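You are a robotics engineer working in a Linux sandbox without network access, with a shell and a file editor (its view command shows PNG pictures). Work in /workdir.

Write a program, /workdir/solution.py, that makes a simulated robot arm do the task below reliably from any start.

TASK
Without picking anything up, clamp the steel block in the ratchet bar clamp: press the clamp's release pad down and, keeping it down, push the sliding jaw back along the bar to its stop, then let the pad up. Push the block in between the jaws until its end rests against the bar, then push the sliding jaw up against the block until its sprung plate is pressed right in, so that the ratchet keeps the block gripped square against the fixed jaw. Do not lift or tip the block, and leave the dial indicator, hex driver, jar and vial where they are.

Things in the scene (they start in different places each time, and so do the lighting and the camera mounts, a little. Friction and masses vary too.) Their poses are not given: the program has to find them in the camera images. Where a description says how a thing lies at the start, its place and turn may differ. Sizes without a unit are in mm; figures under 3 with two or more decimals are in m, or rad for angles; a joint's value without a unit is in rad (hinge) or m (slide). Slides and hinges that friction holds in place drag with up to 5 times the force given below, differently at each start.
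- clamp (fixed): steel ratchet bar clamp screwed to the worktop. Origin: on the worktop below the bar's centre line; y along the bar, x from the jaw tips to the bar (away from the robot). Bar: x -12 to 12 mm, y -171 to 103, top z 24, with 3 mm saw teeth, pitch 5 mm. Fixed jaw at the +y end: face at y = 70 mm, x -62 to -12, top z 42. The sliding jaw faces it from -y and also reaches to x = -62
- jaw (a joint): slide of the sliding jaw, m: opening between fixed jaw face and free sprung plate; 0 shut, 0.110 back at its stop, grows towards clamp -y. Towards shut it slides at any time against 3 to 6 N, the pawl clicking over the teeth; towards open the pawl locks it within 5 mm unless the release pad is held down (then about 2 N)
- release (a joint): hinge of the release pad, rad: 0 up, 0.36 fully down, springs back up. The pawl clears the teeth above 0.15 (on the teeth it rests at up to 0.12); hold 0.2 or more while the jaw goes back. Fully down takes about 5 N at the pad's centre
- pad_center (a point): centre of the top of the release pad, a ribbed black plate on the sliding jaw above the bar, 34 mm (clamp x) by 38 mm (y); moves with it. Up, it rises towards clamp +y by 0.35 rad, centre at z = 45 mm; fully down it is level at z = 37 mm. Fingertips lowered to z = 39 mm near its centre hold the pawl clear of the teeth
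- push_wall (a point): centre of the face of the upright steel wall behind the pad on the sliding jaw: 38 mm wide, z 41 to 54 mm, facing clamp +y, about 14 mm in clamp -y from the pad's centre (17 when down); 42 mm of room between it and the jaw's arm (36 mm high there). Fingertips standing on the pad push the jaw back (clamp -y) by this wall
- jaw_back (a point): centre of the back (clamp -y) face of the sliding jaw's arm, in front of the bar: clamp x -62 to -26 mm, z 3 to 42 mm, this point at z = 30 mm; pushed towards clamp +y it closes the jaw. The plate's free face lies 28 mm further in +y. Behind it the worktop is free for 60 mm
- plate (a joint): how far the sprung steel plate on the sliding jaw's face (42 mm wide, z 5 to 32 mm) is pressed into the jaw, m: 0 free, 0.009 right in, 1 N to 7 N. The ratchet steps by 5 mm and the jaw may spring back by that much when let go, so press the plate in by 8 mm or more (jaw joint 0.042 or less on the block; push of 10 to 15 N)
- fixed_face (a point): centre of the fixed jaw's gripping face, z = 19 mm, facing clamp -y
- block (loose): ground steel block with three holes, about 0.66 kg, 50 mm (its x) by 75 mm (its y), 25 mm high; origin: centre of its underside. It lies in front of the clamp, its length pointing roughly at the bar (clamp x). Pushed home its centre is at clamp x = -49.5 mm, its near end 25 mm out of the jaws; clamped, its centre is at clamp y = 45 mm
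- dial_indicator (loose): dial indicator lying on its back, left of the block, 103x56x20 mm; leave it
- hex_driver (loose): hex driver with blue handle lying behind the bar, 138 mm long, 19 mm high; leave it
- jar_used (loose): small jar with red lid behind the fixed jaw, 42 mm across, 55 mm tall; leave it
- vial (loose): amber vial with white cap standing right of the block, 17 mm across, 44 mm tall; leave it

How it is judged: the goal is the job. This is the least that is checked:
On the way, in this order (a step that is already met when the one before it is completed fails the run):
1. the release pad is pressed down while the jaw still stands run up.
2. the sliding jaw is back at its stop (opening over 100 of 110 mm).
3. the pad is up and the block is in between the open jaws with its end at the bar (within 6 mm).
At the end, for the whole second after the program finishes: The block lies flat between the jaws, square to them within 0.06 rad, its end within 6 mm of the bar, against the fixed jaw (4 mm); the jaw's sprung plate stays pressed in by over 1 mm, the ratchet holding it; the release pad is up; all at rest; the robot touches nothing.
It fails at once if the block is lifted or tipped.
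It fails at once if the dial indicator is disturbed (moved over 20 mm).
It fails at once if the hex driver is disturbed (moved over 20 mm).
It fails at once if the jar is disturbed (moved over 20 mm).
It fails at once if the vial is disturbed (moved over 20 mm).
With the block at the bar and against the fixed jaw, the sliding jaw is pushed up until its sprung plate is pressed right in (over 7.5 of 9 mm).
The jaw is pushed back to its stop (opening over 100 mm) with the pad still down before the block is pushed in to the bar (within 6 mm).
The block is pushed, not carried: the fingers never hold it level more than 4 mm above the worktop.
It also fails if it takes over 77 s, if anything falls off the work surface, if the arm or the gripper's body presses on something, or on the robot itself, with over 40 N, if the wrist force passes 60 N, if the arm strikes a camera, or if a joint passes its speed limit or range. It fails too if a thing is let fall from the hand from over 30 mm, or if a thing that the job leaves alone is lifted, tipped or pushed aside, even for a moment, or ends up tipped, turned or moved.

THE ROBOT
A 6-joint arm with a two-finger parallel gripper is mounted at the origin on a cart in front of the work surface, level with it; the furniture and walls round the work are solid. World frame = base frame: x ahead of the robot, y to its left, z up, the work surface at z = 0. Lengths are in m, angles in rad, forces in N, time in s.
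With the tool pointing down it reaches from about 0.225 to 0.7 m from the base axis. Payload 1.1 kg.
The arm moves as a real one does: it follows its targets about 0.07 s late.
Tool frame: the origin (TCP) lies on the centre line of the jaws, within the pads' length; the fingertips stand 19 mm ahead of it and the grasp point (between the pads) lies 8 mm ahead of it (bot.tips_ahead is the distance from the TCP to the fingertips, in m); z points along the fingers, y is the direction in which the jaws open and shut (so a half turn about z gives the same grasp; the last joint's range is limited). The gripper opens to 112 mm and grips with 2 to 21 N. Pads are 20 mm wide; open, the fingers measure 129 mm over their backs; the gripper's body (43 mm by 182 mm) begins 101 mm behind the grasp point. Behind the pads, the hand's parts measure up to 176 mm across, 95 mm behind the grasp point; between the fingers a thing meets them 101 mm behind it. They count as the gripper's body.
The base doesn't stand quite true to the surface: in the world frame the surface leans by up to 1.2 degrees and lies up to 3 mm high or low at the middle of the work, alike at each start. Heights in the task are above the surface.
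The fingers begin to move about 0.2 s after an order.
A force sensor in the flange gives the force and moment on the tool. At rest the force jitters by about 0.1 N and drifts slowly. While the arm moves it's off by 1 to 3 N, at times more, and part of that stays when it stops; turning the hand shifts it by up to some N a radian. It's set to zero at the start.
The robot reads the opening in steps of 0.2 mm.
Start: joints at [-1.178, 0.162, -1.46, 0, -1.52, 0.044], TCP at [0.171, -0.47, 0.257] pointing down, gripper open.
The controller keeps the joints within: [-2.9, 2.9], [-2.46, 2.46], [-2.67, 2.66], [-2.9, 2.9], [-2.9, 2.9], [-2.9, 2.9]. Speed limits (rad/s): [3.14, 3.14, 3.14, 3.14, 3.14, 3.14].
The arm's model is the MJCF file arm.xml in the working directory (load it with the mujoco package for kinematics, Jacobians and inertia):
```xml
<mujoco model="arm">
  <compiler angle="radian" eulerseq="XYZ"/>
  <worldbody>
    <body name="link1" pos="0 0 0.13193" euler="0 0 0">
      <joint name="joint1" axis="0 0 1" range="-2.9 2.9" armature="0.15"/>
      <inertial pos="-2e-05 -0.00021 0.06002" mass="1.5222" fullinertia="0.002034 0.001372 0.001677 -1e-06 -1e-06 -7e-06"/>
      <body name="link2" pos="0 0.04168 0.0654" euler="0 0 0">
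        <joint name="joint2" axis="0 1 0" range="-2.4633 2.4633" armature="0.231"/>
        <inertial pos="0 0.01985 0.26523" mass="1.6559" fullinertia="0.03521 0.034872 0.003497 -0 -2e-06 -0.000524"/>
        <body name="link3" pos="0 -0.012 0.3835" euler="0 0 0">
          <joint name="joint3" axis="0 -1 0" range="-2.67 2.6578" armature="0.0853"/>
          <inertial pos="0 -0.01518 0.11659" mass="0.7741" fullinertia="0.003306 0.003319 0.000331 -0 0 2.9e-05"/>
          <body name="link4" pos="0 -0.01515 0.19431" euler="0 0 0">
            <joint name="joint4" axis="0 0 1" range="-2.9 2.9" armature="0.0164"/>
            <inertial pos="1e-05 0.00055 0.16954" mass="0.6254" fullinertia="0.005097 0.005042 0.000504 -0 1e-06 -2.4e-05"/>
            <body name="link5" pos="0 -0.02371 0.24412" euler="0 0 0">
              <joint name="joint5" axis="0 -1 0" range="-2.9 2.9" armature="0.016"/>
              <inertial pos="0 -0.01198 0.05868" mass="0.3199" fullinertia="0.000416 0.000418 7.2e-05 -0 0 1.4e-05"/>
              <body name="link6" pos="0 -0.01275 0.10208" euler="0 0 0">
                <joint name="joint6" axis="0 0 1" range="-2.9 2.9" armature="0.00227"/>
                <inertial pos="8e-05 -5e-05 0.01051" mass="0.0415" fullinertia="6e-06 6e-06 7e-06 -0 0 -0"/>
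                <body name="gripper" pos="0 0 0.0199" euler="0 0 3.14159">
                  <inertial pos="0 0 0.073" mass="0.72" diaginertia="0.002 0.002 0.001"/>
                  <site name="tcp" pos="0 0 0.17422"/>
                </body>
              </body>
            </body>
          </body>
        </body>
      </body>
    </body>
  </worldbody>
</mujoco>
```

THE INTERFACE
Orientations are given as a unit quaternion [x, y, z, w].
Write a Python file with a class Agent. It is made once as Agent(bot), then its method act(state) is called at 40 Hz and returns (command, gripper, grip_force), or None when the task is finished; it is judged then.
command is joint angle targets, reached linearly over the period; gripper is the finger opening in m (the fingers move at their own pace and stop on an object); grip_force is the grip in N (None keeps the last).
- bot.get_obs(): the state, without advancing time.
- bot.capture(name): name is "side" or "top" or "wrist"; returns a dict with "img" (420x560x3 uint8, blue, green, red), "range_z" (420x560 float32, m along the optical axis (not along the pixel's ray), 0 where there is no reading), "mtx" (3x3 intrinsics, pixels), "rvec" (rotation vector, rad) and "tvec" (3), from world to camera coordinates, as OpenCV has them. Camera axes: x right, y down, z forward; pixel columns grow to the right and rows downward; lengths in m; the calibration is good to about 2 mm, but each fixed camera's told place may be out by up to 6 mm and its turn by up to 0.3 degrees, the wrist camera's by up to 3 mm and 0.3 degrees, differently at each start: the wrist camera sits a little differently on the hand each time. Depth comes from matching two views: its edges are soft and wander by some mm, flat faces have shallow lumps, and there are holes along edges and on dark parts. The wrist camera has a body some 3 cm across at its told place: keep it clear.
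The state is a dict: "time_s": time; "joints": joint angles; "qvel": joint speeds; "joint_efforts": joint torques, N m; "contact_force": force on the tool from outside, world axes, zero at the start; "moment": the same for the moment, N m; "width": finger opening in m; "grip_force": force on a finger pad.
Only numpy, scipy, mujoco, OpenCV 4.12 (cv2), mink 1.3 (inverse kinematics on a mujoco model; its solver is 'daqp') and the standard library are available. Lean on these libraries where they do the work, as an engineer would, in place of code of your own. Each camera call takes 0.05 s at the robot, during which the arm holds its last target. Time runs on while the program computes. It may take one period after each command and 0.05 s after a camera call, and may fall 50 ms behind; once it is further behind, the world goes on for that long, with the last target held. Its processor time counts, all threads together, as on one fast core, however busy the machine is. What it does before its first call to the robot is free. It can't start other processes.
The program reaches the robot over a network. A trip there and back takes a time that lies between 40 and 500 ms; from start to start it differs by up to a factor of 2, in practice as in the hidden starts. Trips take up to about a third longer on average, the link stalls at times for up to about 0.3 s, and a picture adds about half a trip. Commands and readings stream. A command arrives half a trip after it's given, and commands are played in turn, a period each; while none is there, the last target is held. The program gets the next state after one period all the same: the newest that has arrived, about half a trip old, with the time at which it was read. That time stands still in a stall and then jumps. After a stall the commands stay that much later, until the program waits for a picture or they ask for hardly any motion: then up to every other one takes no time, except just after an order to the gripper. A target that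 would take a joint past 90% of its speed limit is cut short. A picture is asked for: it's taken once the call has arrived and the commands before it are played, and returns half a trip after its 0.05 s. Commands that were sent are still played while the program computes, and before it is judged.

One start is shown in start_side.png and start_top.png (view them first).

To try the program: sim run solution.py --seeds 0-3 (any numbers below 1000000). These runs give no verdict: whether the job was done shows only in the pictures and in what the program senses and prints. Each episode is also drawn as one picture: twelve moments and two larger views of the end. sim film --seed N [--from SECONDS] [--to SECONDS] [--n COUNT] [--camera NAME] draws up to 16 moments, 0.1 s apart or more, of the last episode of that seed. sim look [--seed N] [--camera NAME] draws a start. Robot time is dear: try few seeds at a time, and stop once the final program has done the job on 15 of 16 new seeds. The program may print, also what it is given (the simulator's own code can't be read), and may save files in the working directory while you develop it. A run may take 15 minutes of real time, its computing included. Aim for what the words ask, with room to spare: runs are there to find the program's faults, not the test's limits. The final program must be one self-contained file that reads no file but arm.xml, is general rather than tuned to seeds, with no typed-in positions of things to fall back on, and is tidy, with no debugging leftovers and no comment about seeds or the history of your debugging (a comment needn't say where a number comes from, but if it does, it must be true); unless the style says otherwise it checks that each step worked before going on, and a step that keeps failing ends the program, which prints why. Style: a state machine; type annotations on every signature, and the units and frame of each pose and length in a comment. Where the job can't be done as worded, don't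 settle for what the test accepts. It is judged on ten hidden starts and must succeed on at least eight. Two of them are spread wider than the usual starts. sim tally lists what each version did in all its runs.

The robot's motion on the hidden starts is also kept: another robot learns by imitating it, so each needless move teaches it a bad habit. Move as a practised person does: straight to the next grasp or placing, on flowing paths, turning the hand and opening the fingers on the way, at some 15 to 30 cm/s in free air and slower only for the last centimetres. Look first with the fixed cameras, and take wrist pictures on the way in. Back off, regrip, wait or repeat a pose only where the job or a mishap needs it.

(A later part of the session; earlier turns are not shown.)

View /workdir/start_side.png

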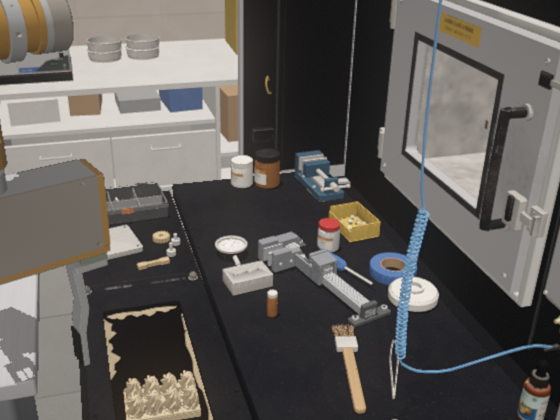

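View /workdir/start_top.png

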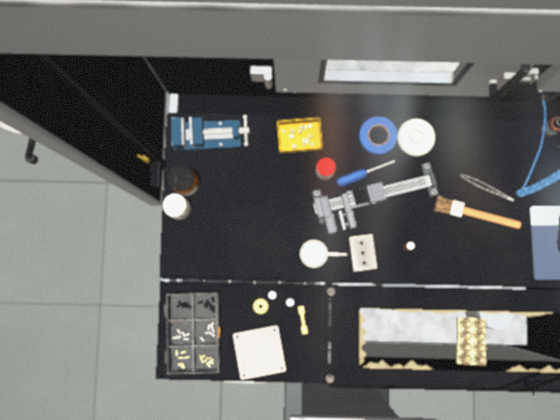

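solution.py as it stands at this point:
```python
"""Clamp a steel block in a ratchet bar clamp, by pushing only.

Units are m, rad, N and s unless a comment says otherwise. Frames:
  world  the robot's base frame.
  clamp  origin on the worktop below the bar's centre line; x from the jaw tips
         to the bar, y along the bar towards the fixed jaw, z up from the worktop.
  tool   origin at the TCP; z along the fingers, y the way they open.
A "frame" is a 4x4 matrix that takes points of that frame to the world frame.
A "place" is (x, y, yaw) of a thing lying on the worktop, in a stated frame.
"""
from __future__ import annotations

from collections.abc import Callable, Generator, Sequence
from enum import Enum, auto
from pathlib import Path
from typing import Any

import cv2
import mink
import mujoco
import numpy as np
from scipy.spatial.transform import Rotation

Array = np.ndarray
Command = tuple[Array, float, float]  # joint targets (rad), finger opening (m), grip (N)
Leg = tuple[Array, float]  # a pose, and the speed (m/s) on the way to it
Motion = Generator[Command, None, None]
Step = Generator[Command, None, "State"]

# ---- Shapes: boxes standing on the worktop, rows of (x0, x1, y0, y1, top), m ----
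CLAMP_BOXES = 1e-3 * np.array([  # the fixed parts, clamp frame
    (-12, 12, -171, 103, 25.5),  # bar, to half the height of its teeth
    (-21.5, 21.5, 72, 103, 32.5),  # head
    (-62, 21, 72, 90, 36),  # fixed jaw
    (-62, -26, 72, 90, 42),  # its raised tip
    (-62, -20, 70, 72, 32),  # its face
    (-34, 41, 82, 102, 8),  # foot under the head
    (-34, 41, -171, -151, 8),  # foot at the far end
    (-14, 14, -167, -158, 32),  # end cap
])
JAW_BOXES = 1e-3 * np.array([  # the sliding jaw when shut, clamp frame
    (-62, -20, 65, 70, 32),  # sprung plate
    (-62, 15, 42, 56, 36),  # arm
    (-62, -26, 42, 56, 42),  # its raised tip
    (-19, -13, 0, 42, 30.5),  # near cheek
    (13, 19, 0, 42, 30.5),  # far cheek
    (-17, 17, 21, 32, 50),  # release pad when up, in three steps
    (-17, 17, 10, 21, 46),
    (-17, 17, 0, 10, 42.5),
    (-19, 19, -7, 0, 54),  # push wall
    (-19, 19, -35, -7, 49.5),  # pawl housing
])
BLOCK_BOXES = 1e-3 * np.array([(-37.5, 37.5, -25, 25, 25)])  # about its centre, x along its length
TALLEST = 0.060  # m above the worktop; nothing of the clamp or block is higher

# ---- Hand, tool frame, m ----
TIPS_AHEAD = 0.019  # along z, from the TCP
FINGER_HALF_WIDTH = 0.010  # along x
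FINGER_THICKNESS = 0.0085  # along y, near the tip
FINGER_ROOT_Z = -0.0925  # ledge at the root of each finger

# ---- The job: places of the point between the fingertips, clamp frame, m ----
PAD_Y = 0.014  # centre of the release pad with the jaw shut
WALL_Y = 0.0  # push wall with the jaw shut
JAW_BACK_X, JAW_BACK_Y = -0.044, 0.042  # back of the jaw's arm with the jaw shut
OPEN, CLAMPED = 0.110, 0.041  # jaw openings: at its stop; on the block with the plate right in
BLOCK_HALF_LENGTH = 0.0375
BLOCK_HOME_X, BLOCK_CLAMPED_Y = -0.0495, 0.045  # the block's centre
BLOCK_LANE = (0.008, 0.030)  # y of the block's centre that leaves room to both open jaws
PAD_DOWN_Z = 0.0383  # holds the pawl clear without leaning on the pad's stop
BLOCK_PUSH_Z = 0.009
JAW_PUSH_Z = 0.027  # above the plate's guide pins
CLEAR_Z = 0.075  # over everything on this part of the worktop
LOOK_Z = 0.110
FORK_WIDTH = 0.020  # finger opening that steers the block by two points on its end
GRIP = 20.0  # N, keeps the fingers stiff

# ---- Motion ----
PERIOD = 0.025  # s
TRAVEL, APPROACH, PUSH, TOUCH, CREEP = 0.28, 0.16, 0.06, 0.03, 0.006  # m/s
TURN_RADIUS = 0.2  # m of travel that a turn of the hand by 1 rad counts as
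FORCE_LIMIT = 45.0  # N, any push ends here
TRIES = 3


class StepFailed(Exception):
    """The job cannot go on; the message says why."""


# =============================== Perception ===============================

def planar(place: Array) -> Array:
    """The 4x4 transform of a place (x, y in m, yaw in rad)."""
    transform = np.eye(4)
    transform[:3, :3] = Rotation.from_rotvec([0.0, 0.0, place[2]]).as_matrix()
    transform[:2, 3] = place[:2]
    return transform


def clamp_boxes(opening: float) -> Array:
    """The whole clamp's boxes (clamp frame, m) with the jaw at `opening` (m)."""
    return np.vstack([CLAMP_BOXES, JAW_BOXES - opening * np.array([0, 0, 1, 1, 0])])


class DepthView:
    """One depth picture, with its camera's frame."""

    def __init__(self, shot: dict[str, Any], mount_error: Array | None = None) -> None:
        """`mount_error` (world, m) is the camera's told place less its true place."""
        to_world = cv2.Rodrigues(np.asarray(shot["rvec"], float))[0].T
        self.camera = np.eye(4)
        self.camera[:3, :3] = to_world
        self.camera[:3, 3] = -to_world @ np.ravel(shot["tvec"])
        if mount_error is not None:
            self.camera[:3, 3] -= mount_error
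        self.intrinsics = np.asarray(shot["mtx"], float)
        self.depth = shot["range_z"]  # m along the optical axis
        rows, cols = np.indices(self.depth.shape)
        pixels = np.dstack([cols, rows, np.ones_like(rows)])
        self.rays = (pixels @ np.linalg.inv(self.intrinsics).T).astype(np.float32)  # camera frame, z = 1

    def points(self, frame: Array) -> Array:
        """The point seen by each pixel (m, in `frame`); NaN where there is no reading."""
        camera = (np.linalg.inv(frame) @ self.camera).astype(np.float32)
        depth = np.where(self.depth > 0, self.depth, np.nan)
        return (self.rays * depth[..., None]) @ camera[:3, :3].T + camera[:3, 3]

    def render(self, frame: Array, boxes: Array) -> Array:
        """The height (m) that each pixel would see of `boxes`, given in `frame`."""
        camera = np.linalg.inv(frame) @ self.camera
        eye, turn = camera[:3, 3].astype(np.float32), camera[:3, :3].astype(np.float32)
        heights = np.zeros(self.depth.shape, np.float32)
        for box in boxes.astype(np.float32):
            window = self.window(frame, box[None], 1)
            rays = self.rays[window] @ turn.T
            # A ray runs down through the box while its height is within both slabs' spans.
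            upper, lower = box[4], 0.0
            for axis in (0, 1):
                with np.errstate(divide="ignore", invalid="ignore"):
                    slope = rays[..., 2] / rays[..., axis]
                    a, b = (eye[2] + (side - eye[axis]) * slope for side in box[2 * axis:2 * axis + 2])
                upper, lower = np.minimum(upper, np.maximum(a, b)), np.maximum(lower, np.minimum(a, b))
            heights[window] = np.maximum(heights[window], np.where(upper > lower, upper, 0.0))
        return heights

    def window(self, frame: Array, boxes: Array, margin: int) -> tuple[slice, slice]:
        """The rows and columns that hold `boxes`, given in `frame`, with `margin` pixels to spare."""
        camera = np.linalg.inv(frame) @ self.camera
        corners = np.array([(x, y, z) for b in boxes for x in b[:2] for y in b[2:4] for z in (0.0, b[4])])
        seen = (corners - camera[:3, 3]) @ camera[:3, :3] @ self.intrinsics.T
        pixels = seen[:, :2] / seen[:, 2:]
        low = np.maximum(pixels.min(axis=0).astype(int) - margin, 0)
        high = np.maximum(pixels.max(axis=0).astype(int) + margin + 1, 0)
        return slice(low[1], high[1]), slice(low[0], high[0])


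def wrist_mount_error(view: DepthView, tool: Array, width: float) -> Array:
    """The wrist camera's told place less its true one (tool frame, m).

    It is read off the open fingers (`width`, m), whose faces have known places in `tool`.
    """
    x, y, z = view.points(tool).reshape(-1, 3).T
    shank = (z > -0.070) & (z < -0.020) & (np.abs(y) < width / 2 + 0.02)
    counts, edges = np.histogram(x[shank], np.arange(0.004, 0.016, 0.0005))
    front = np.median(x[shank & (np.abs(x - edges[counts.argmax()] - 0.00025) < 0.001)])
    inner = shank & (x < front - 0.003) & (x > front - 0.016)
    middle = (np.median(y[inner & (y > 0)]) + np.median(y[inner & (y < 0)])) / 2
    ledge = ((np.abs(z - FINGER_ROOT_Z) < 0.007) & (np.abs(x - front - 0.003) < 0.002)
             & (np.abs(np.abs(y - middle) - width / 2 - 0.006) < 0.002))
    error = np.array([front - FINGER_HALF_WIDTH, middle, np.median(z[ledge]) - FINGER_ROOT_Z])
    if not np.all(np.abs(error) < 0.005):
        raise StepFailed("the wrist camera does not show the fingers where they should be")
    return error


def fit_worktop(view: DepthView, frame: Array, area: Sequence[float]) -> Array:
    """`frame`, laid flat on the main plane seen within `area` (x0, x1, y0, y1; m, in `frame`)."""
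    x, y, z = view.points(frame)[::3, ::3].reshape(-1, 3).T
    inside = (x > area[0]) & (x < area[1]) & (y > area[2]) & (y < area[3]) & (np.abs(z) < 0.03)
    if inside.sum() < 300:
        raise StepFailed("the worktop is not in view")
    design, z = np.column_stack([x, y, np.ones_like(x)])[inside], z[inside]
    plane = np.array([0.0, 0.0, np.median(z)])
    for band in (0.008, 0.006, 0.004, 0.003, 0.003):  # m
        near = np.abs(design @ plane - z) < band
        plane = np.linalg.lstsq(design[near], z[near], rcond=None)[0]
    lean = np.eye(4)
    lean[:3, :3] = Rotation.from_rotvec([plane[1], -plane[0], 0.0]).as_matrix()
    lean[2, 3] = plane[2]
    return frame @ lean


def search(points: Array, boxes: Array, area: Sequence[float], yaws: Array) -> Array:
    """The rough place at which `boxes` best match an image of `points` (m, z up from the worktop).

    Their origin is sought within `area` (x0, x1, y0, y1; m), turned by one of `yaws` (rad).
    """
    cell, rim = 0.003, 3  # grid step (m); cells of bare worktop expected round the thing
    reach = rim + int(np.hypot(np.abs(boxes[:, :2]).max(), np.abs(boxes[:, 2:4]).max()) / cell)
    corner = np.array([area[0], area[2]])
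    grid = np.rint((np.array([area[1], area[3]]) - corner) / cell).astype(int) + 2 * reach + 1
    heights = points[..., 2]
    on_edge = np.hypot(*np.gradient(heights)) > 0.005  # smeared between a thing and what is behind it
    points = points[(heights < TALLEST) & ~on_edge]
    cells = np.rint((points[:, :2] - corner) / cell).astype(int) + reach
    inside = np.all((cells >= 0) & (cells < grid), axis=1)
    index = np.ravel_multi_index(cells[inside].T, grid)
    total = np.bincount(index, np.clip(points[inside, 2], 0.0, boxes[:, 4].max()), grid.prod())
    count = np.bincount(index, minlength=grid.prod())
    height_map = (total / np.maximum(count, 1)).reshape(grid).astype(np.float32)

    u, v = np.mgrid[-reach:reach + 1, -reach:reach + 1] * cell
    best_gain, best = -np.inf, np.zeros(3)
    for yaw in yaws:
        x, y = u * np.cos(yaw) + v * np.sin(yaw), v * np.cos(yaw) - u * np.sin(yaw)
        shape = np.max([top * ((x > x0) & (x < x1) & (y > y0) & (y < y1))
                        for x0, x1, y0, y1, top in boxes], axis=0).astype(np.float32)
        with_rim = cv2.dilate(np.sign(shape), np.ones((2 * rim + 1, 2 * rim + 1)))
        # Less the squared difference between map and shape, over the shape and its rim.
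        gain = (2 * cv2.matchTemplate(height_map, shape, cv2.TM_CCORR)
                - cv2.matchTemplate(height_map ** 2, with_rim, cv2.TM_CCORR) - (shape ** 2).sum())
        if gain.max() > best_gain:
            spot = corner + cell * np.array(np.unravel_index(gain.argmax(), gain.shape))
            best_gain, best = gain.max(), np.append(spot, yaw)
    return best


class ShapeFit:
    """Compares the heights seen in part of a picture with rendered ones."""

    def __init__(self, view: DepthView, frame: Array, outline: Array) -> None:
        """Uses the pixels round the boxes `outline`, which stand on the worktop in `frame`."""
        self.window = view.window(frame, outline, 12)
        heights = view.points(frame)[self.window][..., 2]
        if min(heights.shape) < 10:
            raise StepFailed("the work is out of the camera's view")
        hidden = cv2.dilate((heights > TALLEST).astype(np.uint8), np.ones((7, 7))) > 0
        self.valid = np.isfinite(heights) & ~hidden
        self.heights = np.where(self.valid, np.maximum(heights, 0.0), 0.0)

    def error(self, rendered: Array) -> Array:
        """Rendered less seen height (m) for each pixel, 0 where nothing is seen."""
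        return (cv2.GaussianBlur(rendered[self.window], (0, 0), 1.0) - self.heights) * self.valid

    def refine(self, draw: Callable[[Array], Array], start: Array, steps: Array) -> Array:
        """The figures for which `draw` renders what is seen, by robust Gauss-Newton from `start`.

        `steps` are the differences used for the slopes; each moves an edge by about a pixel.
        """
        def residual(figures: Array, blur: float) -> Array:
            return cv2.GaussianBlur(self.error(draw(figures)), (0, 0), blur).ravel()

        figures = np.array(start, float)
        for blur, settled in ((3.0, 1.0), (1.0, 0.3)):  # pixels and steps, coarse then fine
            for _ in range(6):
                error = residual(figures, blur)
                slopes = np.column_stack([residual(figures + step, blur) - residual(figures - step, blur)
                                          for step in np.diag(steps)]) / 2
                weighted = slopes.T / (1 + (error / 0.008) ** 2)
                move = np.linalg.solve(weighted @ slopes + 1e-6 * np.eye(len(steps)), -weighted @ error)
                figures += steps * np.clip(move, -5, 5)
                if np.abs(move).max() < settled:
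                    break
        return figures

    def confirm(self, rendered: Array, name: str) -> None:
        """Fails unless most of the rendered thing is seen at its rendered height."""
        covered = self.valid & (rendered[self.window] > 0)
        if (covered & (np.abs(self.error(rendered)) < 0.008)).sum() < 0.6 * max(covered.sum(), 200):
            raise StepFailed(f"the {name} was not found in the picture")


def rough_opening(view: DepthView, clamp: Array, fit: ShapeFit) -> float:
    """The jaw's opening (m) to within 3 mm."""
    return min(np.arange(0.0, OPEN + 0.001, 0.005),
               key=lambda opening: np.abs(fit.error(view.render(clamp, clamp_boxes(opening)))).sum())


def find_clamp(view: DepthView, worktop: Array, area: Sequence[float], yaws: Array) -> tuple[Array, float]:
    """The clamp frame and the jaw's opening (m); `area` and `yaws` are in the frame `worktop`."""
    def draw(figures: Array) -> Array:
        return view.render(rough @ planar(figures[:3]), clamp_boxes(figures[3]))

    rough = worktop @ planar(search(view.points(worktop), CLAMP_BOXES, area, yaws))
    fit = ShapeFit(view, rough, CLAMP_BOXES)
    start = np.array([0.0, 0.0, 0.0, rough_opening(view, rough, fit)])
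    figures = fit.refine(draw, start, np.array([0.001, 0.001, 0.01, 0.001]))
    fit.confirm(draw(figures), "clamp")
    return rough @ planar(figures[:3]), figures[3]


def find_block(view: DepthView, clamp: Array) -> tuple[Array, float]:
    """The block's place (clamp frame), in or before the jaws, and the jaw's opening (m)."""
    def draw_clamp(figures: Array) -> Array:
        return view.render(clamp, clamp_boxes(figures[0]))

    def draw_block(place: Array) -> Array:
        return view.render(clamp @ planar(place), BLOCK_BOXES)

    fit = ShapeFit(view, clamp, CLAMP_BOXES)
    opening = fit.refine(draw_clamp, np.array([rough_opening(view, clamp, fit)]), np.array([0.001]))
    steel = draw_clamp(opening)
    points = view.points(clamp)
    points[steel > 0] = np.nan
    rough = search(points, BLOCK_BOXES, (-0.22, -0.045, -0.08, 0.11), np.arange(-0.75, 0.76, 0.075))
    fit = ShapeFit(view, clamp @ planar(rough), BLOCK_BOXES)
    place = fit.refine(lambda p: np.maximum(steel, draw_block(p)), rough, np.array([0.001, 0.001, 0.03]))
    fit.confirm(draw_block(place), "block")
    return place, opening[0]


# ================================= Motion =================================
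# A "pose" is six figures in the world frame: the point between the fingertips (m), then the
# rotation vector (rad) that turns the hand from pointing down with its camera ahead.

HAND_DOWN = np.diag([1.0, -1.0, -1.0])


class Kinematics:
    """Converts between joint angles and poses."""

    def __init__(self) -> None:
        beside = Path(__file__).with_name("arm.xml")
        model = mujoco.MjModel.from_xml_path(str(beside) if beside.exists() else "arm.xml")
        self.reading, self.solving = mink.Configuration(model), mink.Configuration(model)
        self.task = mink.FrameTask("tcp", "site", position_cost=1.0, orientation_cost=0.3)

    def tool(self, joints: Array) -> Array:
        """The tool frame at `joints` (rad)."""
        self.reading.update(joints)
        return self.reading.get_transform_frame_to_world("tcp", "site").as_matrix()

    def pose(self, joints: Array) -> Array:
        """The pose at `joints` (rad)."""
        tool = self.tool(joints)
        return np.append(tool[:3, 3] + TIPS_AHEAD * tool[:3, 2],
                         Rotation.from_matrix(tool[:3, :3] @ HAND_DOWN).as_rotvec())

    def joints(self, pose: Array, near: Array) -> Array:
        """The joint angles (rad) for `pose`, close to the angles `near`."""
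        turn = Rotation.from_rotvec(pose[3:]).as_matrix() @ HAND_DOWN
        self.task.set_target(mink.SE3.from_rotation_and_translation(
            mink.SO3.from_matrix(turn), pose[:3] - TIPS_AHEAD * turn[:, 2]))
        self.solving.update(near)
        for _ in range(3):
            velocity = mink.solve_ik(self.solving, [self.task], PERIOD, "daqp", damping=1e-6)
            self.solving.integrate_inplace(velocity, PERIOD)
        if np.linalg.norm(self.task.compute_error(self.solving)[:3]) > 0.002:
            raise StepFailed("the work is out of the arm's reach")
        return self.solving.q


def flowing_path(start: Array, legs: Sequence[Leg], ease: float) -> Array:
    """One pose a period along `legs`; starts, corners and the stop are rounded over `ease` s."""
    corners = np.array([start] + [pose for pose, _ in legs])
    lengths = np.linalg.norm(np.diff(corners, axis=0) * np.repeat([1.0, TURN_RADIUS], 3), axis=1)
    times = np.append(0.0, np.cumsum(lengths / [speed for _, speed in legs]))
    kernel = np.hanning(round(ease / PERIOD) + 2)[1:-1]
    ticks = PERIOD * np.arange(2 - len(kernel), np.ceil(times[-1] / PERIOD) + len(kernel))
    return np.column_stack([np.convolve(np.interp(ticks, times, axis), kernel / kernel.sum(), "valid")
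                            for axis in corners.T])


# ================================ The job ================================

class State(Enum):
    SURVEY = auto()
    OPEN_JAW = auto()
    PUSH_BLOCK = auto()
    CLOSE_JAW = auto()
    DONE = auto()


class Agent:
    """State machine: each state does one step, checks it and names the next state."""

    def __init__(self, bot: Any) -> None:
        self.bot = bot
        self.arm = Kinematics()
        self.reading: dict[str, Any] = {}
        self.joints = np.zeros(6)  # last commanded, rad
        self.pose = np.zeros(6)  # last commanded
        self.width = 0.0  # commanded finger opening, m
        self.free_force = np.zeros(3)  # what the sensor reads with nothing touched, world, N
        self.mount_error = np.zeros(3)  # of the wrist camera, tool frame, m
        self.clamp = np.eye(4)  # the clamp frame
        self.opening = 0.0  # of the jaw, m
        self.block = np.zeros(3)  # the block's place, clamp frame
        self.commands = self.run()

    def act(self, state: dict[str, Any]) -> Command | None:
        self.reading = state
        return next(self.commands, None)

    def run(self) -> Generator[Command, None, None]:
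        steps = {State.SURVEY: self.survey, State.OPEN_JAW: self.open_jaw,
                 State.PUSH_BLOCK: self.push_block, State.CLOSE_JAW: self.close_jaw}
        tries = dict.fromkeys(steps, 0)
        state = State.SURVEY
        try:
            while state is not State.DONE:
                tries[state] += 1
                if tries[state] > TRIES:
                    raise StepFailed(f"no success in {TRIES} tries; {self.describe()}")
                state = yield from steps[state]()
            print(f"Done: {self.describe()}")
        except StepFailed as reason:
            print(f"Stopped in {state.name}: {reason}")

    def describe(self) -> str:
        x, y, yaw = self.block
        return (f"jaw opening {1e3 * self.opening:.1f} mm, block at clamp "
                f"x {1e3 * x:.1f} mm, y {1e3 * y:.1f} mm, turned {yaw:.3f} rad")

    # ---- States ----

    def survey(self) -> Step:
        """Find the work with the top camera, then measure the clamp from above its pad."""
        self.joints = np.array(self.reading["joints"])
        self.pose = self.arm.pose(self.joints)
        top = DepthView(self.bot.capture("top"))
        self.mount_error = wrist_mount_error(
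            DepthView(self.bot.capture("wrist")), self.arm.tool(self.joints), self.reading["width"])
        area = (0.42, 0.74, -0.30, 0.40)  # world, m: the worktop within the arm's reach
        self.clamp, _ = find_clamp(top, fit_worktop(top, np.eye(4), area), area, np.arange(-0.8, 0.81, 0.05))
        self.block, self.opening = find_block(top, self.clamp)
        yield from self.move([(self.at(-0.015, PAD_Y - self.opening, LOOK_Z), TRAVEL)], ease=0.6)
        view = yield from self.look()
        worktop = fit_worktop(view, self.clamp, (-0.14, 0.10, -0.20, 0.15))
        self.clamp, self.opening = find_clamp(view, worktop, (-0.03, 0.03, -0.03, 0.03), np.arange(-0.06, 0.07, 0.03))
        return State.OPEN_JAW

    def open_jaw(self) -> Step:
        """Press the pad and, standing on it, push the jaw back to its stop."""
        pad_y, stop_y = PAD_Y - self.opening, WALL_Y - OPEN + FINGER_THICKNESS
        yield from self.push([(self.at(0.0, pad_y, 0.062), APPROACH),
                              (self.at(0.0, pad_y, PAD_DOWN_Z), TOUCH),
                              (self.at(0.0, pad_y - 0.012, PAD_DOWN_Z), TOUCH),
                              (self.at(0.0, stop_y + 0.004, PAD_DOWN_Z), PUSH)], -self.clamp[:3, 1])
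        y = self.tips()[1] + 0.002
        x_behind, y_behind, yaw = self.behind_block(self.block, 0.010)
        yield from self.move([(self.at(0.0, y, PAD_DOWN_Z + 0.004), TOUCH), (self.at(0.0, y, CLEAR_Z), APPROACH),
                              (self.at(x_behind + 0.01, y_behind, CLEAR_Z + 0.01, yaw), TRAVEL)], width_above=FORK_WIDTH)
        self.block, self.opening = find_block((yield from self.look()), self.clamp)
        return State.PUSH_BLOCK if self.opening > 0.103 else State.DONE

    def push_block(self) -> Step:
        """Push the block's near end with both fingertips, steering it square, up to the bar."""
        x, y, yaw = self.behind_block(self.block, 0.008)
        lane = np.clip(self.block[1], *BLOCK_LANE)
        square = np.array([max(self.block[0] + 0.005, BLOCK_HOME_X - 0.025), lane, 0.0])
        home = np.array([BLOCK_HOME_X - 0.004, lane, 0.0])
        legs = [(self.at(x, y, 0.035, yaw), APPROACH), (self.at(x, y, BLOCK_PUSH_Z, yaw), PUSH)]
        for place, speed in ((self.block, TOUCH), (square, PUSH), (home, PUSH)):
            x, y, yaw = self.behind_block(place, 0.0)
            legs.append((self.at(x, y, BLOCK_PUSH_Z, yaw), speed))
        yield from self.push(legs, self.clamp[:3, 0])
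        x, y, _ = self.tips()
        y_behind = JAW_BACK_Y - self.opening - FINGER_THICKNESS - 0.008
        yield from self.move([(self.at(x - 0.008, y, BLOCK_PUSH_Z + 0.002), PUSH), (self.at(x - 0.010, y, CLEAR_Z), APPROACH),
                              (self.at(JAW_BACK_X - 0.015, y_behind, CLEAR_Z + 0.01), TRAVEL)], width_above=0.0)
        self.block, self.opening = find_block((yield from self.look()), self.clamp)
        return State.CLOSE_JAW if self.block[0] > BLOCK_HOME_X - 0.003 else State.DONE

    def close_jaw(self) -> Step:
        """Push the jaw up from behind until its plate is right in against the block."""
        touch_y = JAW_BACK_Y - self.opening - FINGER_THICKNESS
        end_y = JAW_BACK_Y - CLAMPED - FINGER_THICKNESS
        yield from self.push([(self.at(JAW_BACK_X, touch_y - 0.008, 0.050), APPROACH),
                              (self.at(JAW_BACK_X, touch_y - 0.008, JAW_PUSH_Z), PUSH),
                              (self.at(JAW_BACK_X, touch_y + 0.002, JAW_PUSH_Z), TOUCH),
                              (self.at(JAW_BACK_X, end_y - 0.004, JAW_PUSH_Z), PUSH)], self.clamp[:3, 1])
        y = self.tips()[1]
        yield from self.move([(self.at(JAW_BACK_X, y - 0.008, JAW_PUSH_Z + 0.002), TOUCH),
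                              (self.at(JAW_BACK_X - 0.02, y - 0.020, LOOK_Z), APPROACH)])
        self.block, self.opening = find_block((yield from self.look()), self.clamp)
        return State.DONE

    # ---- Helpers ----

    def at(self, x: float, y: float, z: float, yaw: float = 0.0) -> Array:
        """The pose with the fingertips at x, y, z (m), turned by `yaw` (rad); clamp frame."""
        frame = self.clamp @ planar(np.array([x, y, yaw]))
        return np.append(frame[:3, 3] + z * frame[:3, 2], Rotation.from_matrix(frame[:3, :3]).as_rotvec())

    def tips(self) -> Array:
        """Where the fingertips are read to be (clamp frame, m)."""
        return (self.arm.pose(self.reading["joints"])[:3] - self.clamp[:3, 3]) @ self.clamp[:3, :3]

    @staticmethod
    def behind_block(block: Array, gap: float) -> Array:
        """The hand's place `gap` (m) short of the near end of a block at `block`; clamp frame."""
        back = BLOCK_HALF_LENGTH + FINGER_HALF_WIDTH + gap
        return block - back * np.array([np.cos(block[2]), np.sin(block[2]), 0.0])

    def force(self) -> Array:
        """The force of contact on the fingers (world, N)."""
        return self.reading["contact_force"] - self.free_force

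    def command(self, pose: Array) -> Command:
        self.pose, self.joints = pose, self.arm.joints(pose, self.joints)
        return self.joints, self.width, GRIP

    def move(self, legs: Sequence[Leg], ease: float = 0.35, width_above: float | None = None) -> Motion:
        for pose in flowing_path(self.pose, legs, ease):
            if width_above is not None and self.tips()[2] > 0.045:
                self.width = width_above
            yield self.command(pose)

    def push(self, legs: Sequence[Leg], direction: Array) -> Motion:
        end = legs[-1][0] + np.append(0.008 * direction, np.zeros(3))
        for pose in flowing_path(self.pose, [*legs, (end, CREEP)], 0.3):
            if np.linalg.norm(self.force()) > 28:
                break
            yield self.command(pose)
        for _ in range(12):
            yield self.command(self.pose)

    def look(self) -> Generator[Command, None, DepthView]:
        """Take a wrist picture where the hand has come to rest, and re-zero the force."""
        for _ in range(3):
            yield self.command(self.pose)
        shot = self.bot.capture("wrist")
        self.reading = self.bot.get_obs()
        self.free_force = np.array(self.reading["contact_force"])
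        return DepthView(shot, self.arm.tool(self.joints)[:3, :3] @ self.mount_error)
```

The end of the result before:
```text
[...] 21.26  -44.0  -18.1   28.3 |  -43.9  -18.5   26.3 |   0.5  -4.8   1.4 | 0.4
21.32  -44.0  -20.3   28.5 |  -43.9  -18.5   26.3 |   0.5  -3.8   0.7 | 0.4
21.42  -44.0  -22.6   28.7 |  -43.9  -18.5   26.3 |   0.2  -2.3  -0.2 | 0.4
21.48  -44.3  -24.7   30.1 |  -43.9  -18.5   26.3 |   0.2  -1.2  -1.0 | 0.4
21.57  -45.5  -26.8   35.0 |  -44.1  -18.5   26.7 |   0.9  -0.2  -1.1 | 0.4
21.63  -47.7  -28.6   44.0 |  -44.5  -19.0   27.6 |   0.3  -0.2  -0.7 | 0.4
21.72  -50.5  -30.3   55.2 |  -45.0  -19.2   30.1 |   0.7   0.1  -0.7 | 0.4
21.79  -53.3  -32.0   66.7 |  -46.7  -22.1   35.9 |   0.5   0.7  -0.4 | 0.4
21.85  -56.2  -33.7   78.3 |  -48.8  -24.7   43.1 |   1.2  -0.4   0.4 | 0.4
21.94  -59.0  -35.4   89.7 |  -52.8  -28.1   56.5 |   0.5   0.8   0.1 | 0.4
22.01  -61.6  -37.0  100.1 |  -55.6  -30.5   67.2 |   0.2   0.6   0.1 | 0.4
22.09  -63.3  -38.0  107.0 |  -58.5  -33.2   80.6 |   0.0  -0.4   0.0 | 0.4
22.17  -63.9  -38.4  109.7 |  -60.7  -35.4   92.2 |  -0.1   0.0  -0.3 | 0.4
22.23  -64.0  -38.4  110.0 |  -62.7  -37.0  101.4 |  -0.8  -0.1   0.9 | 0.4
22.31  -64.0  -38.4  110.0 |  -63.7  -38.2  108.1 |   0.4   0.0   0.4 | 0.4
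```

```bash
cd /workdir; python - <<'E'
s=open('solution.py').read()
a=s.index('# ---- The job: places');b=s.index('class StepFailed')
s=s[:a]+'''# ---- The job: clamp frame, m; a height is that of the fingertips ----
PAD_Y = 0.014  # centre of the release pad with the jaw shut
WALL_Y = 0.0  # push wall with the jaw shut
JAW_BACK_X, JAW_BACK_Y = -0.044, 0.042  # back of the jaw's arm with the jaw shut
OPEN, CLAMPED = 0.110, 0.041  # jaw openings: at its stop; on the block with the plate right in
BLOCK_HALF_LENGTH = 0.0375
BLOCK_HOME_X, BLOCK_CLAMPED_Y = -0.0495, 0.045  # the block's centre at the bar; at the fixed jaw
BLOCK_LANE = (0.008, 0.030)  # y of the block's centre that leaves room to both open jaws
PAD_PRESS_Z = 0.0365  # as commanded; the arm yields by about 2 mm to the pad's spring
PAWL_CLEAR_Z = 0.040  # the pad holds the pawl off the teeth below this
BLOCK_PUSH_Z = 0.009
JAW_PUSH_Z = 0.027  # above the plate's guide pins
ABOVE_Z = 0.062  # just over the clamp, the block and the things beside them
CARRY_Z = 0.080  # for going from one push to the next
LOOK_Z = 0.110  # the wrist camera sees the whole clamp
FORK_WIDTH = 0.020  # finger opening that steers the block by two points on its end
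GRIP = 20.0  # N, keeps the fingers stiff

# ---- Motion ----
PERIOD = 0.025  # s
TRAVEL, APPROACH, PUSH, TOUCH = 0.28, 0.18, 0.07, 0.04  # m/s
TURN_RADIUS = 0.2  # m of travel that a turn of the hand by 1 rad counts as
STIFFNESS = np.array([2200.0, 900.0])  # N/m, of the arm at the fingertips along clamp x and y
BRAKING = 0.15  # m/s^2, on nearing a stop
FORCE_RATE = 12.0  # N/s, at which force is built up against a stop
STOP_RISE = 5.0  # N; a stop is where the force rises by this much...
STOP_GIVE = 0.0005  # m; ...within this much travel
FORCE_LIMIT = 35.0  # N, ends any push
TRIES = 3


'''+s[b:]
s=s.replace("TIPS_AHEAD = 0.019  # along z, from the TCP\n","")
s=s.replace('''    def __init__(self) -> None:
        beside''','''    def __init__(self, tips_ahead: float) -> None:
        self.tips_ahead = tips_ahead  # m from the TCP to the fingertips
        beside''').replace("TIPS_AHEAD","self.tips_ahead")
s=s.replace("FINGER_THICKNESS = 0.0085  # along y, near the tip","FINGER_THICKNESS = 0.009  # along y: from the centre line to the back of a shut finger, near its tip")
s=s.replace("from collections.abc","from collections.abc",1).replace("from typing import Any","from typing import Any, TypeVar")
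s=s.replace('Step = Generator[Command, None, "State"]\n','Step = Generator[Command, None, "State"]\nFound = TypeVar("Found")\n')
s=s[:s.index('class State(Enum)')]+'''class State(Enum):
    SURVEY = auto()
    LOCATE_PAD = auto()
    PRESS_PAD = auto()
    OPEN_JAW = auto()
    PUSH_BLOCK = auto()
    CLOSE_JAW = auto()
    DONE = auto()


class Agent:
    """State machine: each state does one step, checks it and names the next state."""

    def __init__(self, bot: Any) -> None:
        self.bot = bot
        self.arm = Kinematics(bot.tips_ahead)
        self.reading: dict[str, Any] = {}  # the robot's newest state
        self.joints = np.zeros(6)  # last commanded, rad
        self.pose = np.zeros(6)  # last commanded
        self.width = 0.0  # commanded finger opening, m
        self.free_force = np.zeros(3)  # what the sensor reads with nothing touched; world, N
        self.mount_error = np.zeros(3)  # of the wrist camera; tool frame, m
        self.clamp = np.eye(4)  # the clamp frame
        self.opening = 0.0  # of the jaw as last seen, m
        self.block = np.zeros(3)  # the block's place as last seen, clamp frame
        self.setback = ""  # why a step last had to be done again
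        self.commands = self.run()

    def act(self, state: dict[str, Any]) -> Command | None:
        self.reading = state
        return next(self.commands, None)

    def run(self) -> Motion:
        steps = {State.SURVEY: self.survey, State.LOCATE_PAD: self.locate_pad,
                 State.PRESS_PAD: self.press_pad, State.OPEN_JAW: self.open_jaw,
                 State.PUSH_BLOCK: self.push_block, State.CLOSE_JAW: self.close_jaw}
        tries = dict.fromkeys(steps, 0)
        state = State.SURVEY
        try:
            while state is not State.DONE:
                tries[state] += 1
                if tries[state] > TRIES:
                    raise StepFailed(f"after {TRIES} tries, {self.setback}")
                state = yield from steps[state]()
            print(f"Done: {self.describe()}")
        except StepFailed as reason:
            print(f"Stopped in {state.name}: {reason}")

    def again(self, state: State, why: str) -> State:
        """Report a failed check and go back to `state`."""
        self.setback = f"{why} ({self.describe()})"
        print(f"Back to {state.name}: {self.setback}")
        return state

    def describe(self) -> str:
        x, y, yaw = self.block
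        return (f"jaw opening {1e3 * self.opening:.1f} mm, block at clamp "
                f"x {1e3 * x:.1f} mm, y {1e3 * y:.1f} mm, turned {yaw:.3f} rad")

    # ---- States; all places and lengths in them are in the clamp frame, m, unless marked ----

    def survey(self) -> Step:
        """Find the work with the top camera, and check the wrist camera against the open fingers."""
        def find_work(view: DepthView) -> tuple[Array, Array, float]:
            area = (0.42, 0.74, -0.30, 0.40)  # world, m: the worktop within the arm's reach
            clamp, _ = find_clamp(view, fit_worktop(view, np.eye(4), area), area, np.arange(-0.8, 0.81, 0.05))
            return clamp, *find_block(view, clamp)

        self.joints = np.array(self.reading["joints"])
        self.pose, self.width = self.arm.pose(self.joints), self.reading["width"]
        self.clamp, self.block, self.opening = self.observe("top", find_work)
        tool = self.arm.tool(self.joints)
        self.mount_error = self.observe("wrist", lambda view: wrist_mount_error(view, tool, self.width))
        yield self.command(self.pose)
        return State.LOCATE_PAD

    def locate_pad(self) -> Step:
        """Go above the pad, shutting the fingers, and measure the clamp from there."""
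        def find_close_up(view: DepthView) -> tuple[Array, float]:
            worktop = fit_worktop(view, self.clamp, (-0.14, 0.10, -0.20, 0.15))
            return find_clamp(view, worktop, (-0.03, 0.03, -0.03, 0.03), np.arange(-0.06, 0.07, 0.03))

        yield from self.move([(self.at(-0.015, PAD_Y - self.opening, LOOK_Z), TRAVEL)], width=0.0, ease=0.6)
        self.clamp, self.opening = yield from self.look(find_close_up)
        return State.PRESS_PAD

    def press_pad(self) -> Step:
        """Press the release pad down with the shut fingertips."""
        y = PAD_Y - self.opening
        yield from self.move([(self.at(0.0, y, 0.058), APPROACH), (self.at(0.0, y, PAD_PRESS_Z), TOUCH)], ease=0.3)
        for _ in range(round(1.5 / PERIOD)):
            if self.tips()[2] < PAWL_CLEAR_Z and self.force()[2] > 1.5:
                return State.OPEN_JAW
            yield self.command(self.pose)
        yield from self.move([(self.at(0.0, y, CARRY_Z), APPROACH)])
        return self.again(State.LOCATE_PAD, "the pad was not felt to go down")

    def open_jaw(self) -> Step:
        """Standing on the pad, push the jaw back to its stop; let the pad up and go to the block."""
        on_wall_y = WALL_Y - self.opening + FINGER_THICKNESS
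        at_stop = yield from self.push_to_stop([(self.at(0.0, on_wall_y, PAD_PRESS_Z), TOUCH)],
                                               np.array([0.0, -1.0, 0.0]), OPEN - WALL_Y - FINGER_THICKNESS)
        y = self.tips()[1] + 0.001
        over_x, over_y, yaw = behind_block(self.block, 0.004)
        yield from self.move([(self.at(0.0, y, PAD_PRESS_Z), PUSH), (self.at(0.0, y, CARRY_Z), APPROACH),
                              (self.at(over_x, over_y, CARRY_Z, yaw), TRAVEL)], width=FORK_WIDTH)
        yield from self.look_at_work()
        if not at_stop or self.opening < OPEN - 0.007:
            return self.again(State.LOCATE_PAD, "the jaw is not back at its stop")
        return State.PUSH_BLOCK

    def push_block(self) -> Step:
        """Push the block by its near end, steering it square, up to the bar; go behind the jaw."""
        start_x, start_y, _ = self.block
        between_jaws = start_x > -0.095
        lane = start_y if between_jaws else np.clip(start_y, *BLOCK_LANE)
        square = np.array([max(start_x + 0.002, BLOCK_HOME_X - 0.025), lane, 0.0])
        x, y, yaw = behind_block(self.block, 0.008)
        legs = [(self.at(x, y, ABOVE_Z, yaw), APPROACH), (self.at(x, y, 0.030, yaw), APPROACH),
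                (self.at(x, y, BLOCK_PUSH_Z, yaw), PUSH)]
        for place, speed in ((self.block, TOUCH), (square, PUSH)):
            x, y, yaw = behind_block(place, 0.0)
            legs.append((self.at(x, y, BLOCK_PUSH_Z, yaw), speed))
        at_bar = yield from self.push_to_stop(legs, np.array([1.0, 0.0, 0.0]),
                                              BLOCK_HOME_X - BLOCK_HALF_LENGTH - FINGER_HALF_WIDTH)
        x = self.tips()[0] - 0.014  # well off the block before rising, lest the fingers rub it upwards
        over_y = JAW_BACK_Y - self.opening - FINGER_THICKNESS - 0.008
        yield from self.move([(self.at(x, lane, BLOCK_PUSH_Z), PUSH), (self.at(x, lane, CARRY_Z - 0.005), APPROACH),
                              (self.at(JAW_BACK_X - 0.005, over_y, CARRY_Z), TRAVEL)], width=0.0)
        yield from self.look_at_work()
        if not at_bar or not self.block_is_home():
            self.width = FORK_WIDTH
            return self.again(State.PUSH_BLOCK, "the block is not square at the bar")
        return State.CLOSE_JAW

    def close_jaw(self) -> Step:
        """Push the jaw up from behind until its plate is right in; let go and inspect the result."""
        touch_y = JAW_BACK_Y - self.opening - FINGER_THICKNESS
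        legs = [(self.at(JAW_BACK_X, touch_y - 0.008, ABOVE_Z), APPROACH),
                (self.at(JAW_BACK_X, touch_y - 0.008, 0.046), APPROACH),
                (self.at(JAW_BACK_X, touch_y - 0.008, JAW_PUSH_Z), PUSH),
                (self.at(JAW_BACK_X, touch_y, JAW_PUSH_Z), TOUCH)]
        plate_in = yield from self.push_to_stop(legs, np.array([0.0, 1.0, 0.0]),
                                                JAW_BACK_Y - CLAMPED - FINGER_THICKNESS)
        y = self.tips()[1] - 0.014  # the jaw may follow the fingers by one tooth
        yield from self.move([(self.at(JAW_BACK_X, y, JAW_PUSH_Z), PUSH),
                              (self.at(JAW_BACK_X - 0.02, y - 0.010, LOOK_Z), APPROACH)])
        yield from self.look_at_work()
        if not self.block_is_home():
            return self.again(State.LOCATE_PAD, "the block has left the bar or is askew")
        if not plate_in or self.opening > CLAMPED + 0.0075 or self.block[1] < BLOCK_CLAMPED_Y - 0.003:
            return self.again(State.CLOSE_JAW, "the block is not gripped with the plate right in")
        return State.DONE

    # ---- Sensing ----

    def block_is_home(self) -> bool:
        """Whether the block was last seen square, with its end at the bar."""
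        return self.block[0] > BLOCK_HOME_X - 0.003 and abs(self.block[2]) < 0.05

    def in_clamp(self, pose: Array) -> Array:
        """The fingertips' point of `pose` (clamp frame, m)."""
        return (pose[:3] - self.clamp[:3, 3]) @ self.clamp[:3, :3]

    def tips(self) -> Array:
        """Where the fingertips are read to be (clamp frame, m)."""
        return self.in_clamp(self.arm.pose(self.reading["joints"]))

    def force(self) -> Array:
        """The force of contact on the fingers (clamp frame, N)."""
        return (self.reading["contact_force"] - self.free_force) @ self.clamp[:3, :3]

    def observe(self, camera: str, find: Callable[[DepthView], Found]) -> Found:
        """What `find` makes of a picture from `camera`; a picture that fails is taken again."""
        shift = self.arm.tool(self.joints)[:3, :3] @ self.mount_error if camera == "wrist" else np.zeros(3)
        for _ in range(TRIES - 1):
            with suppress(StepFailed):
                return find(DepthView(self.bot.capture(camera), shift))
        return find(DepthView(self.bot.capture(camera), shift))

    def look(self, find: Callable[[DepthView], Found]) -> Generator[Command, None, Found]:
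        """Apply `find` to a wrist picture from where the hand has come to, and re-zero the force."""
        for _ in range(2):
            yield self.command(self.pose)
        found = self.observe("wrist", find)
        self.reading = self.bot.get_obs()
        self.free_force = np.array(self.reading["contact_force"])
        return found

    def look_at_work(self) -> Motion:
        """Measure the block's place and the jaw's opening."""
        self.block, self.opening = yield from self.look(lambda view: find_block(view, self.clamp))

    # ---- Moving ----

    def at(self, x: float, y: float, z: float, yaw: float = 0.0) -> Array:
        """The pose with the fingertips at x, y, z (m), turned by `yaw` (rad); clamp frame."""
        frame = self.clamp @ planar(np.array([x, y, yaw]))
        return np.append(frame[:3, 3] + z * frame[:3, 2], Rotation.from_matrix(frame[:3, :3]).as_rotvec())

    def command(self, pose: Array) -> Command:
        self.pose, self.joints = pose, self.arm.joints(pose, self.joints)
        return self.joints, self.width, GRIP

    def move(self, legs: Sequence[Leg], width: float | None = None, ease: float = 0.35) -> Motion:
        """Follow `legs`; the fingers go to `width` (m) on the way, once they are above the work."""
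        for pose in flowing_path(self.pose, legs, ease):
            if width is not None and self.in_clamp(pose)[2] > ABOVE_Z:
                self.width = width
            yield self.command(pose)

    def push_to_stop(self, legs: Sequence[Leg], direction: Array, stop: float) -> Generator[Command, None, bool]:
        """Follow `legs`, then push on along `direction` (clamp frame) until a hard stop is felt.

        Returns whether it was felt where expected: with the fingertips at `stop` (m along
        `direction`). The arm is springy, so the command runs ahead of the fingertips by force
        over stiffness; the pace is set from that, as the readings come too late to brake by.
        """
        stiffness = STIFFNESS @ np.abs(direction[:2])
        run_on = stop - self.in_clamp(legs[-1][0]) @ direction + 1.5 * FORCE_LIMIT / stiffness
        end = legs[-1][0] + np.append(run_on * self.clamp[:3, :3] @ direction, np.zeros(3))
        path = flowing_path(self.pose, [*legs, (end, PUSH)], 0.3)
        creep = FORCE_RATE / stiffness
        loads: deque[float] = deque([0.0] * 4, maxlen=4)
        trail: list[tuple[float, float]] = []  # fingertips' travel (m) and load (N) so far
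        tick, pace = 0.0, 1.0
        while tick < len(path) - 1:
            loads.append(-self.force() @ direction)
            travel, load = self.tips() @ direction, float(np.mean(loads))
            trail.append((travel, load))
            moving_load = next((old for where, old in reversed(trail) if where < travel - STOP_GIVE), load)
            if travel > stop - 0.0015 and load > moving_load + STOP_RISE:
                return travel < stop + 0.003
            if np.linalg.norm(self.force()) > FORCE_LIMIT:
                return abs(travel - stop) < 0.003
            to_go = min(stop - self.in_clamp(self.pose) @ direction + load / stiffness, stop - travel) - 0.002
            speed = min(np.sqrt(2 * BRAKING * max(to_go, 0.0)), 2 * (FORCE_LIMIT - load) / stiffness)
            pace += 0.4 * (np.clip(speed, creep, PUSH) / PUSH - pace)
            before, share = int(tick), tick % 1
            yield self.command(path[before] + share * (path[before + 1] - path[before]))
            tick += pace
        return False
'''
s=s.replace('''class State(Enum)''','''def behind_block(block: Array, gap: float) -> Array:
    """The hand's place `gap` (m) short of the near end of a block at `block`; clamp frame."""
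    back = BLOCK_HALF_LENGTH + FINGER_HALF_WIDTH + gap
    return block - back * np.array([np.cos(block[2]), np.sin(block[2]), 0.0])


class State(Enum)''')
s=s.replace("from collections.abc import Callable, Generator, Sequence\n","from collections import deque\nfrom collections.abc import Callable, Generator, Sequence\nfrom contextlib import suppress\n")
s=s.replace("mount_error: Array | None = None","mount_error: Array").replace("""        self.camera[:3, 3] = -to_world @ np.ravel(shot["tvec"])
        if mount_error is not None:
            self.camera[:3, 3] -= mount_error
""","""        self.camera[:3, 3] = -to_world @ np.ravel(shot["tvec"]) - mount_error
""")
open('solution.py','w').write(s)
t=open('logtail.txt').read()
t=t.replace("    def act(s,st):","""    def push_to_stop(s,legs,d,stop):
        r=yield from super().push_to_stop(legs,d,stop)
        print('   push',r,'t %.2f'%s.reading['time_s'],'past stop %.1f'%((s.tips()@d-stop)*1e3),(s.tips()*1e3).round(1),s.force().round(1))
        return r
    def open_jaw(s):
        print('   pad',(s.tips()*1e3).round(1),s.force().round(1))
        return (yield from super().open_jaw())
    def act(s,st):""")
open('logtail.txt','w').write(t)
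E
sed -i 's/Kinematics()/Kinematics(.019)/' plot.py
cat solution.py logtail.txt > dev.py; sim run dev.py --seeds 0-1 --film
```

```text
seed 0: ran (31.85 s, 0.64 s of it while the program computed)
  peaks (forces smoothed over 0.04 s; joint_speed as a share of its limit): {'wrist_N': 35.73, 'joint_speed': 0.27}
  printed:
    0.0 jaw opening 34.8 mm, block at clamp x -123.8 mm, y 19.4 mm, turned 0.007 rad [627.5  89.7   3.5] 0.061
    3.94 jaw opening 33.3 mm, block at clamp x -123.8 mm, y 19.4 mm, turned 0.007 rad [622.7  86.8  -2.9] 0.087
       pad [  0.9 -17.8  39.7] [-0.4  2.5  4.1]
       push True t 10.47 past stop -2.6 [  0.7 -98.4  38.1] [-6.9 30.4 16.5]
    12.66 jaw opening 106.0 mm, block at clamp x -123.4 mm, y 22.6 mm, turned -0.056 rad [622.7  86.8  -2.9] 0.087
       push True t 18.09 past stop -0.1 [-97.1  22.6   9.2] [-7.8  0.8  5.5]
    19.51 jaw opening 106.6 mm, block at clamp x -50.3 mm, y 22.1 mm, turned -0.001 rad [622.7  86.8  -2.9] 0.087
       push False t 23.69 past stop 3.7 [-44.2  -4.3  26.3] [  1.7 -21.3  -0.2]
    Back to CLOSE_JAW: the block is not gripped with the plate right in (jaw opening 37.9 mm, block at clamp x -49.5 mm, y 46.8 mm, turned -0.026 rad)
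    25.18 jaw opening 37.9 mm, block at clamp x -49.5 mm, y 46.8 mm, turned -0.026 rad [622.7  86.8  -2.9] 0.087
       push True t 28.75 past stop 2.8 [-44.3  -5.2  26.7] [ 0.6 -5.7 -0. ]
    Done: jaw opening 37.3 mm, block at clamp x -49.2 mm, y 46.9 mm, turned -0.021 rad
    29.98 jaw opening 37.3 mm, block at clamp x -49.2 mm, y 46.9 mm, turned -0.021 rad [622.7  86.8  -2.9] 0.087
    /workdir/data/r_1799214779304270386.pkl [-1.4  0.7 -0.8]
seed 1: ran (39.62 s, 0.82 s of it while the program computed)
  peaks (forces smoothed over 0.04 s; joint_speed as a share of its limit): {'wrist_N': 33.23, 'joint_speed': 0.22}
  printed:
    0.0 jaw opening 14.3 mm, block at clamp x -115.1 mm, y 25.8 mm, turned 0.135 rad [615.8 247.5  -7.7] -0.008
    4.62 jaw opening 14.5 mm, block at clamp x -115.1 mm, y 25.8 mm, turned 0.135 rad [ 6.184e+02  2.387e+02 -4.000e-01] -0.011
       pad [ 0.8  2.5 39.7] [-1.6  2.3  3.5]
       push False t 12.89 past stop -3.2 [  0.1 -97.8  37.2] [ 8.2 31.8 -0.1]
    Back to LOCATE_PAD: the jaw is not back at its stop (jaw opening 106.3 mm, block at clamp x -117.6 mm, y 23.1 mm, turned 0.132 rad)
    15.14 jaw opening 106.3 mm, block at clamp x -117.6 mm, y 23.1 mm, turned 0.132 rad [ 6.184e+02  2.387e+02 -4.000e-01] -0.011
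    16.94 jaw opening 106.0 mm, block at clamp x -117.6 mm, y 23.1 mm, turned 0.132 rad [ 6.182e+02  2.377e+02 -5.000e-01] -0.007
       pad [  0.8 -90.3  39.4] [-0.8  2.7  4.4]
       push False t 24.21 past stop -4.2 [  0.5 -96.8  37.2] [ 8.4 32.2  0.8]
    Back to LOCATE_PAD: the jaw is not back at its stop (jaw opening 105.3 mm, block at clamp x -117.3 mm, y 24.4 mm, turned 0.128 rad)
    26.47 jaw opening 105.3 mm, block at clamp x -117.3 mm, y 24.4 mm, turned 0.128 rad [ 6.182e+02  2.377e+02 -5.000e-01] -0.007
    28.27 jaw opening 106.2 mm, block at clamp x -117.3 mm, y 24.4 mm, turned 0.128 rad [ 6.183e+02  2.377e+02 -5.000e-01] -0.008
       pad [  0.8 -90.9  39.9] [-1.5  2.8  4.7]
       push False t 35.49 past stop -4.3 [  0.6 -96.7  37.2] [ 7.9 31.9  1.1]
    Back to LOCATE_PAD: the jaw is not back at its stop (jaw opening 105.2 mm, block at clamp x -117.2 mm, y 24.5 mm, turned 0.121 rad)
    Stopped in LOCATE_PAD: after 3 tries, the jaw is not back at its stop (jaw opening 105.2 mm, block at clamp x -117.2 mm, y 24.5 mm, turned 0.121 rad)
    37.76 jaw opening 105.2 mm, block at clamp x -117.2 mm, y 24.5 mm, turned 0.121 rad [ 6.183e+02  2.377e+02 -5.000e-01] -0.008
    /workdir/data/r_1799214788615063241.pkl [-0.8 -2.3 -0.5]
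seed 0 drawn, picture: /workdir/pics/film_10_0.png
seed 1 drawn, picture: /workdir/pics/film_10_1.png
2 run
```

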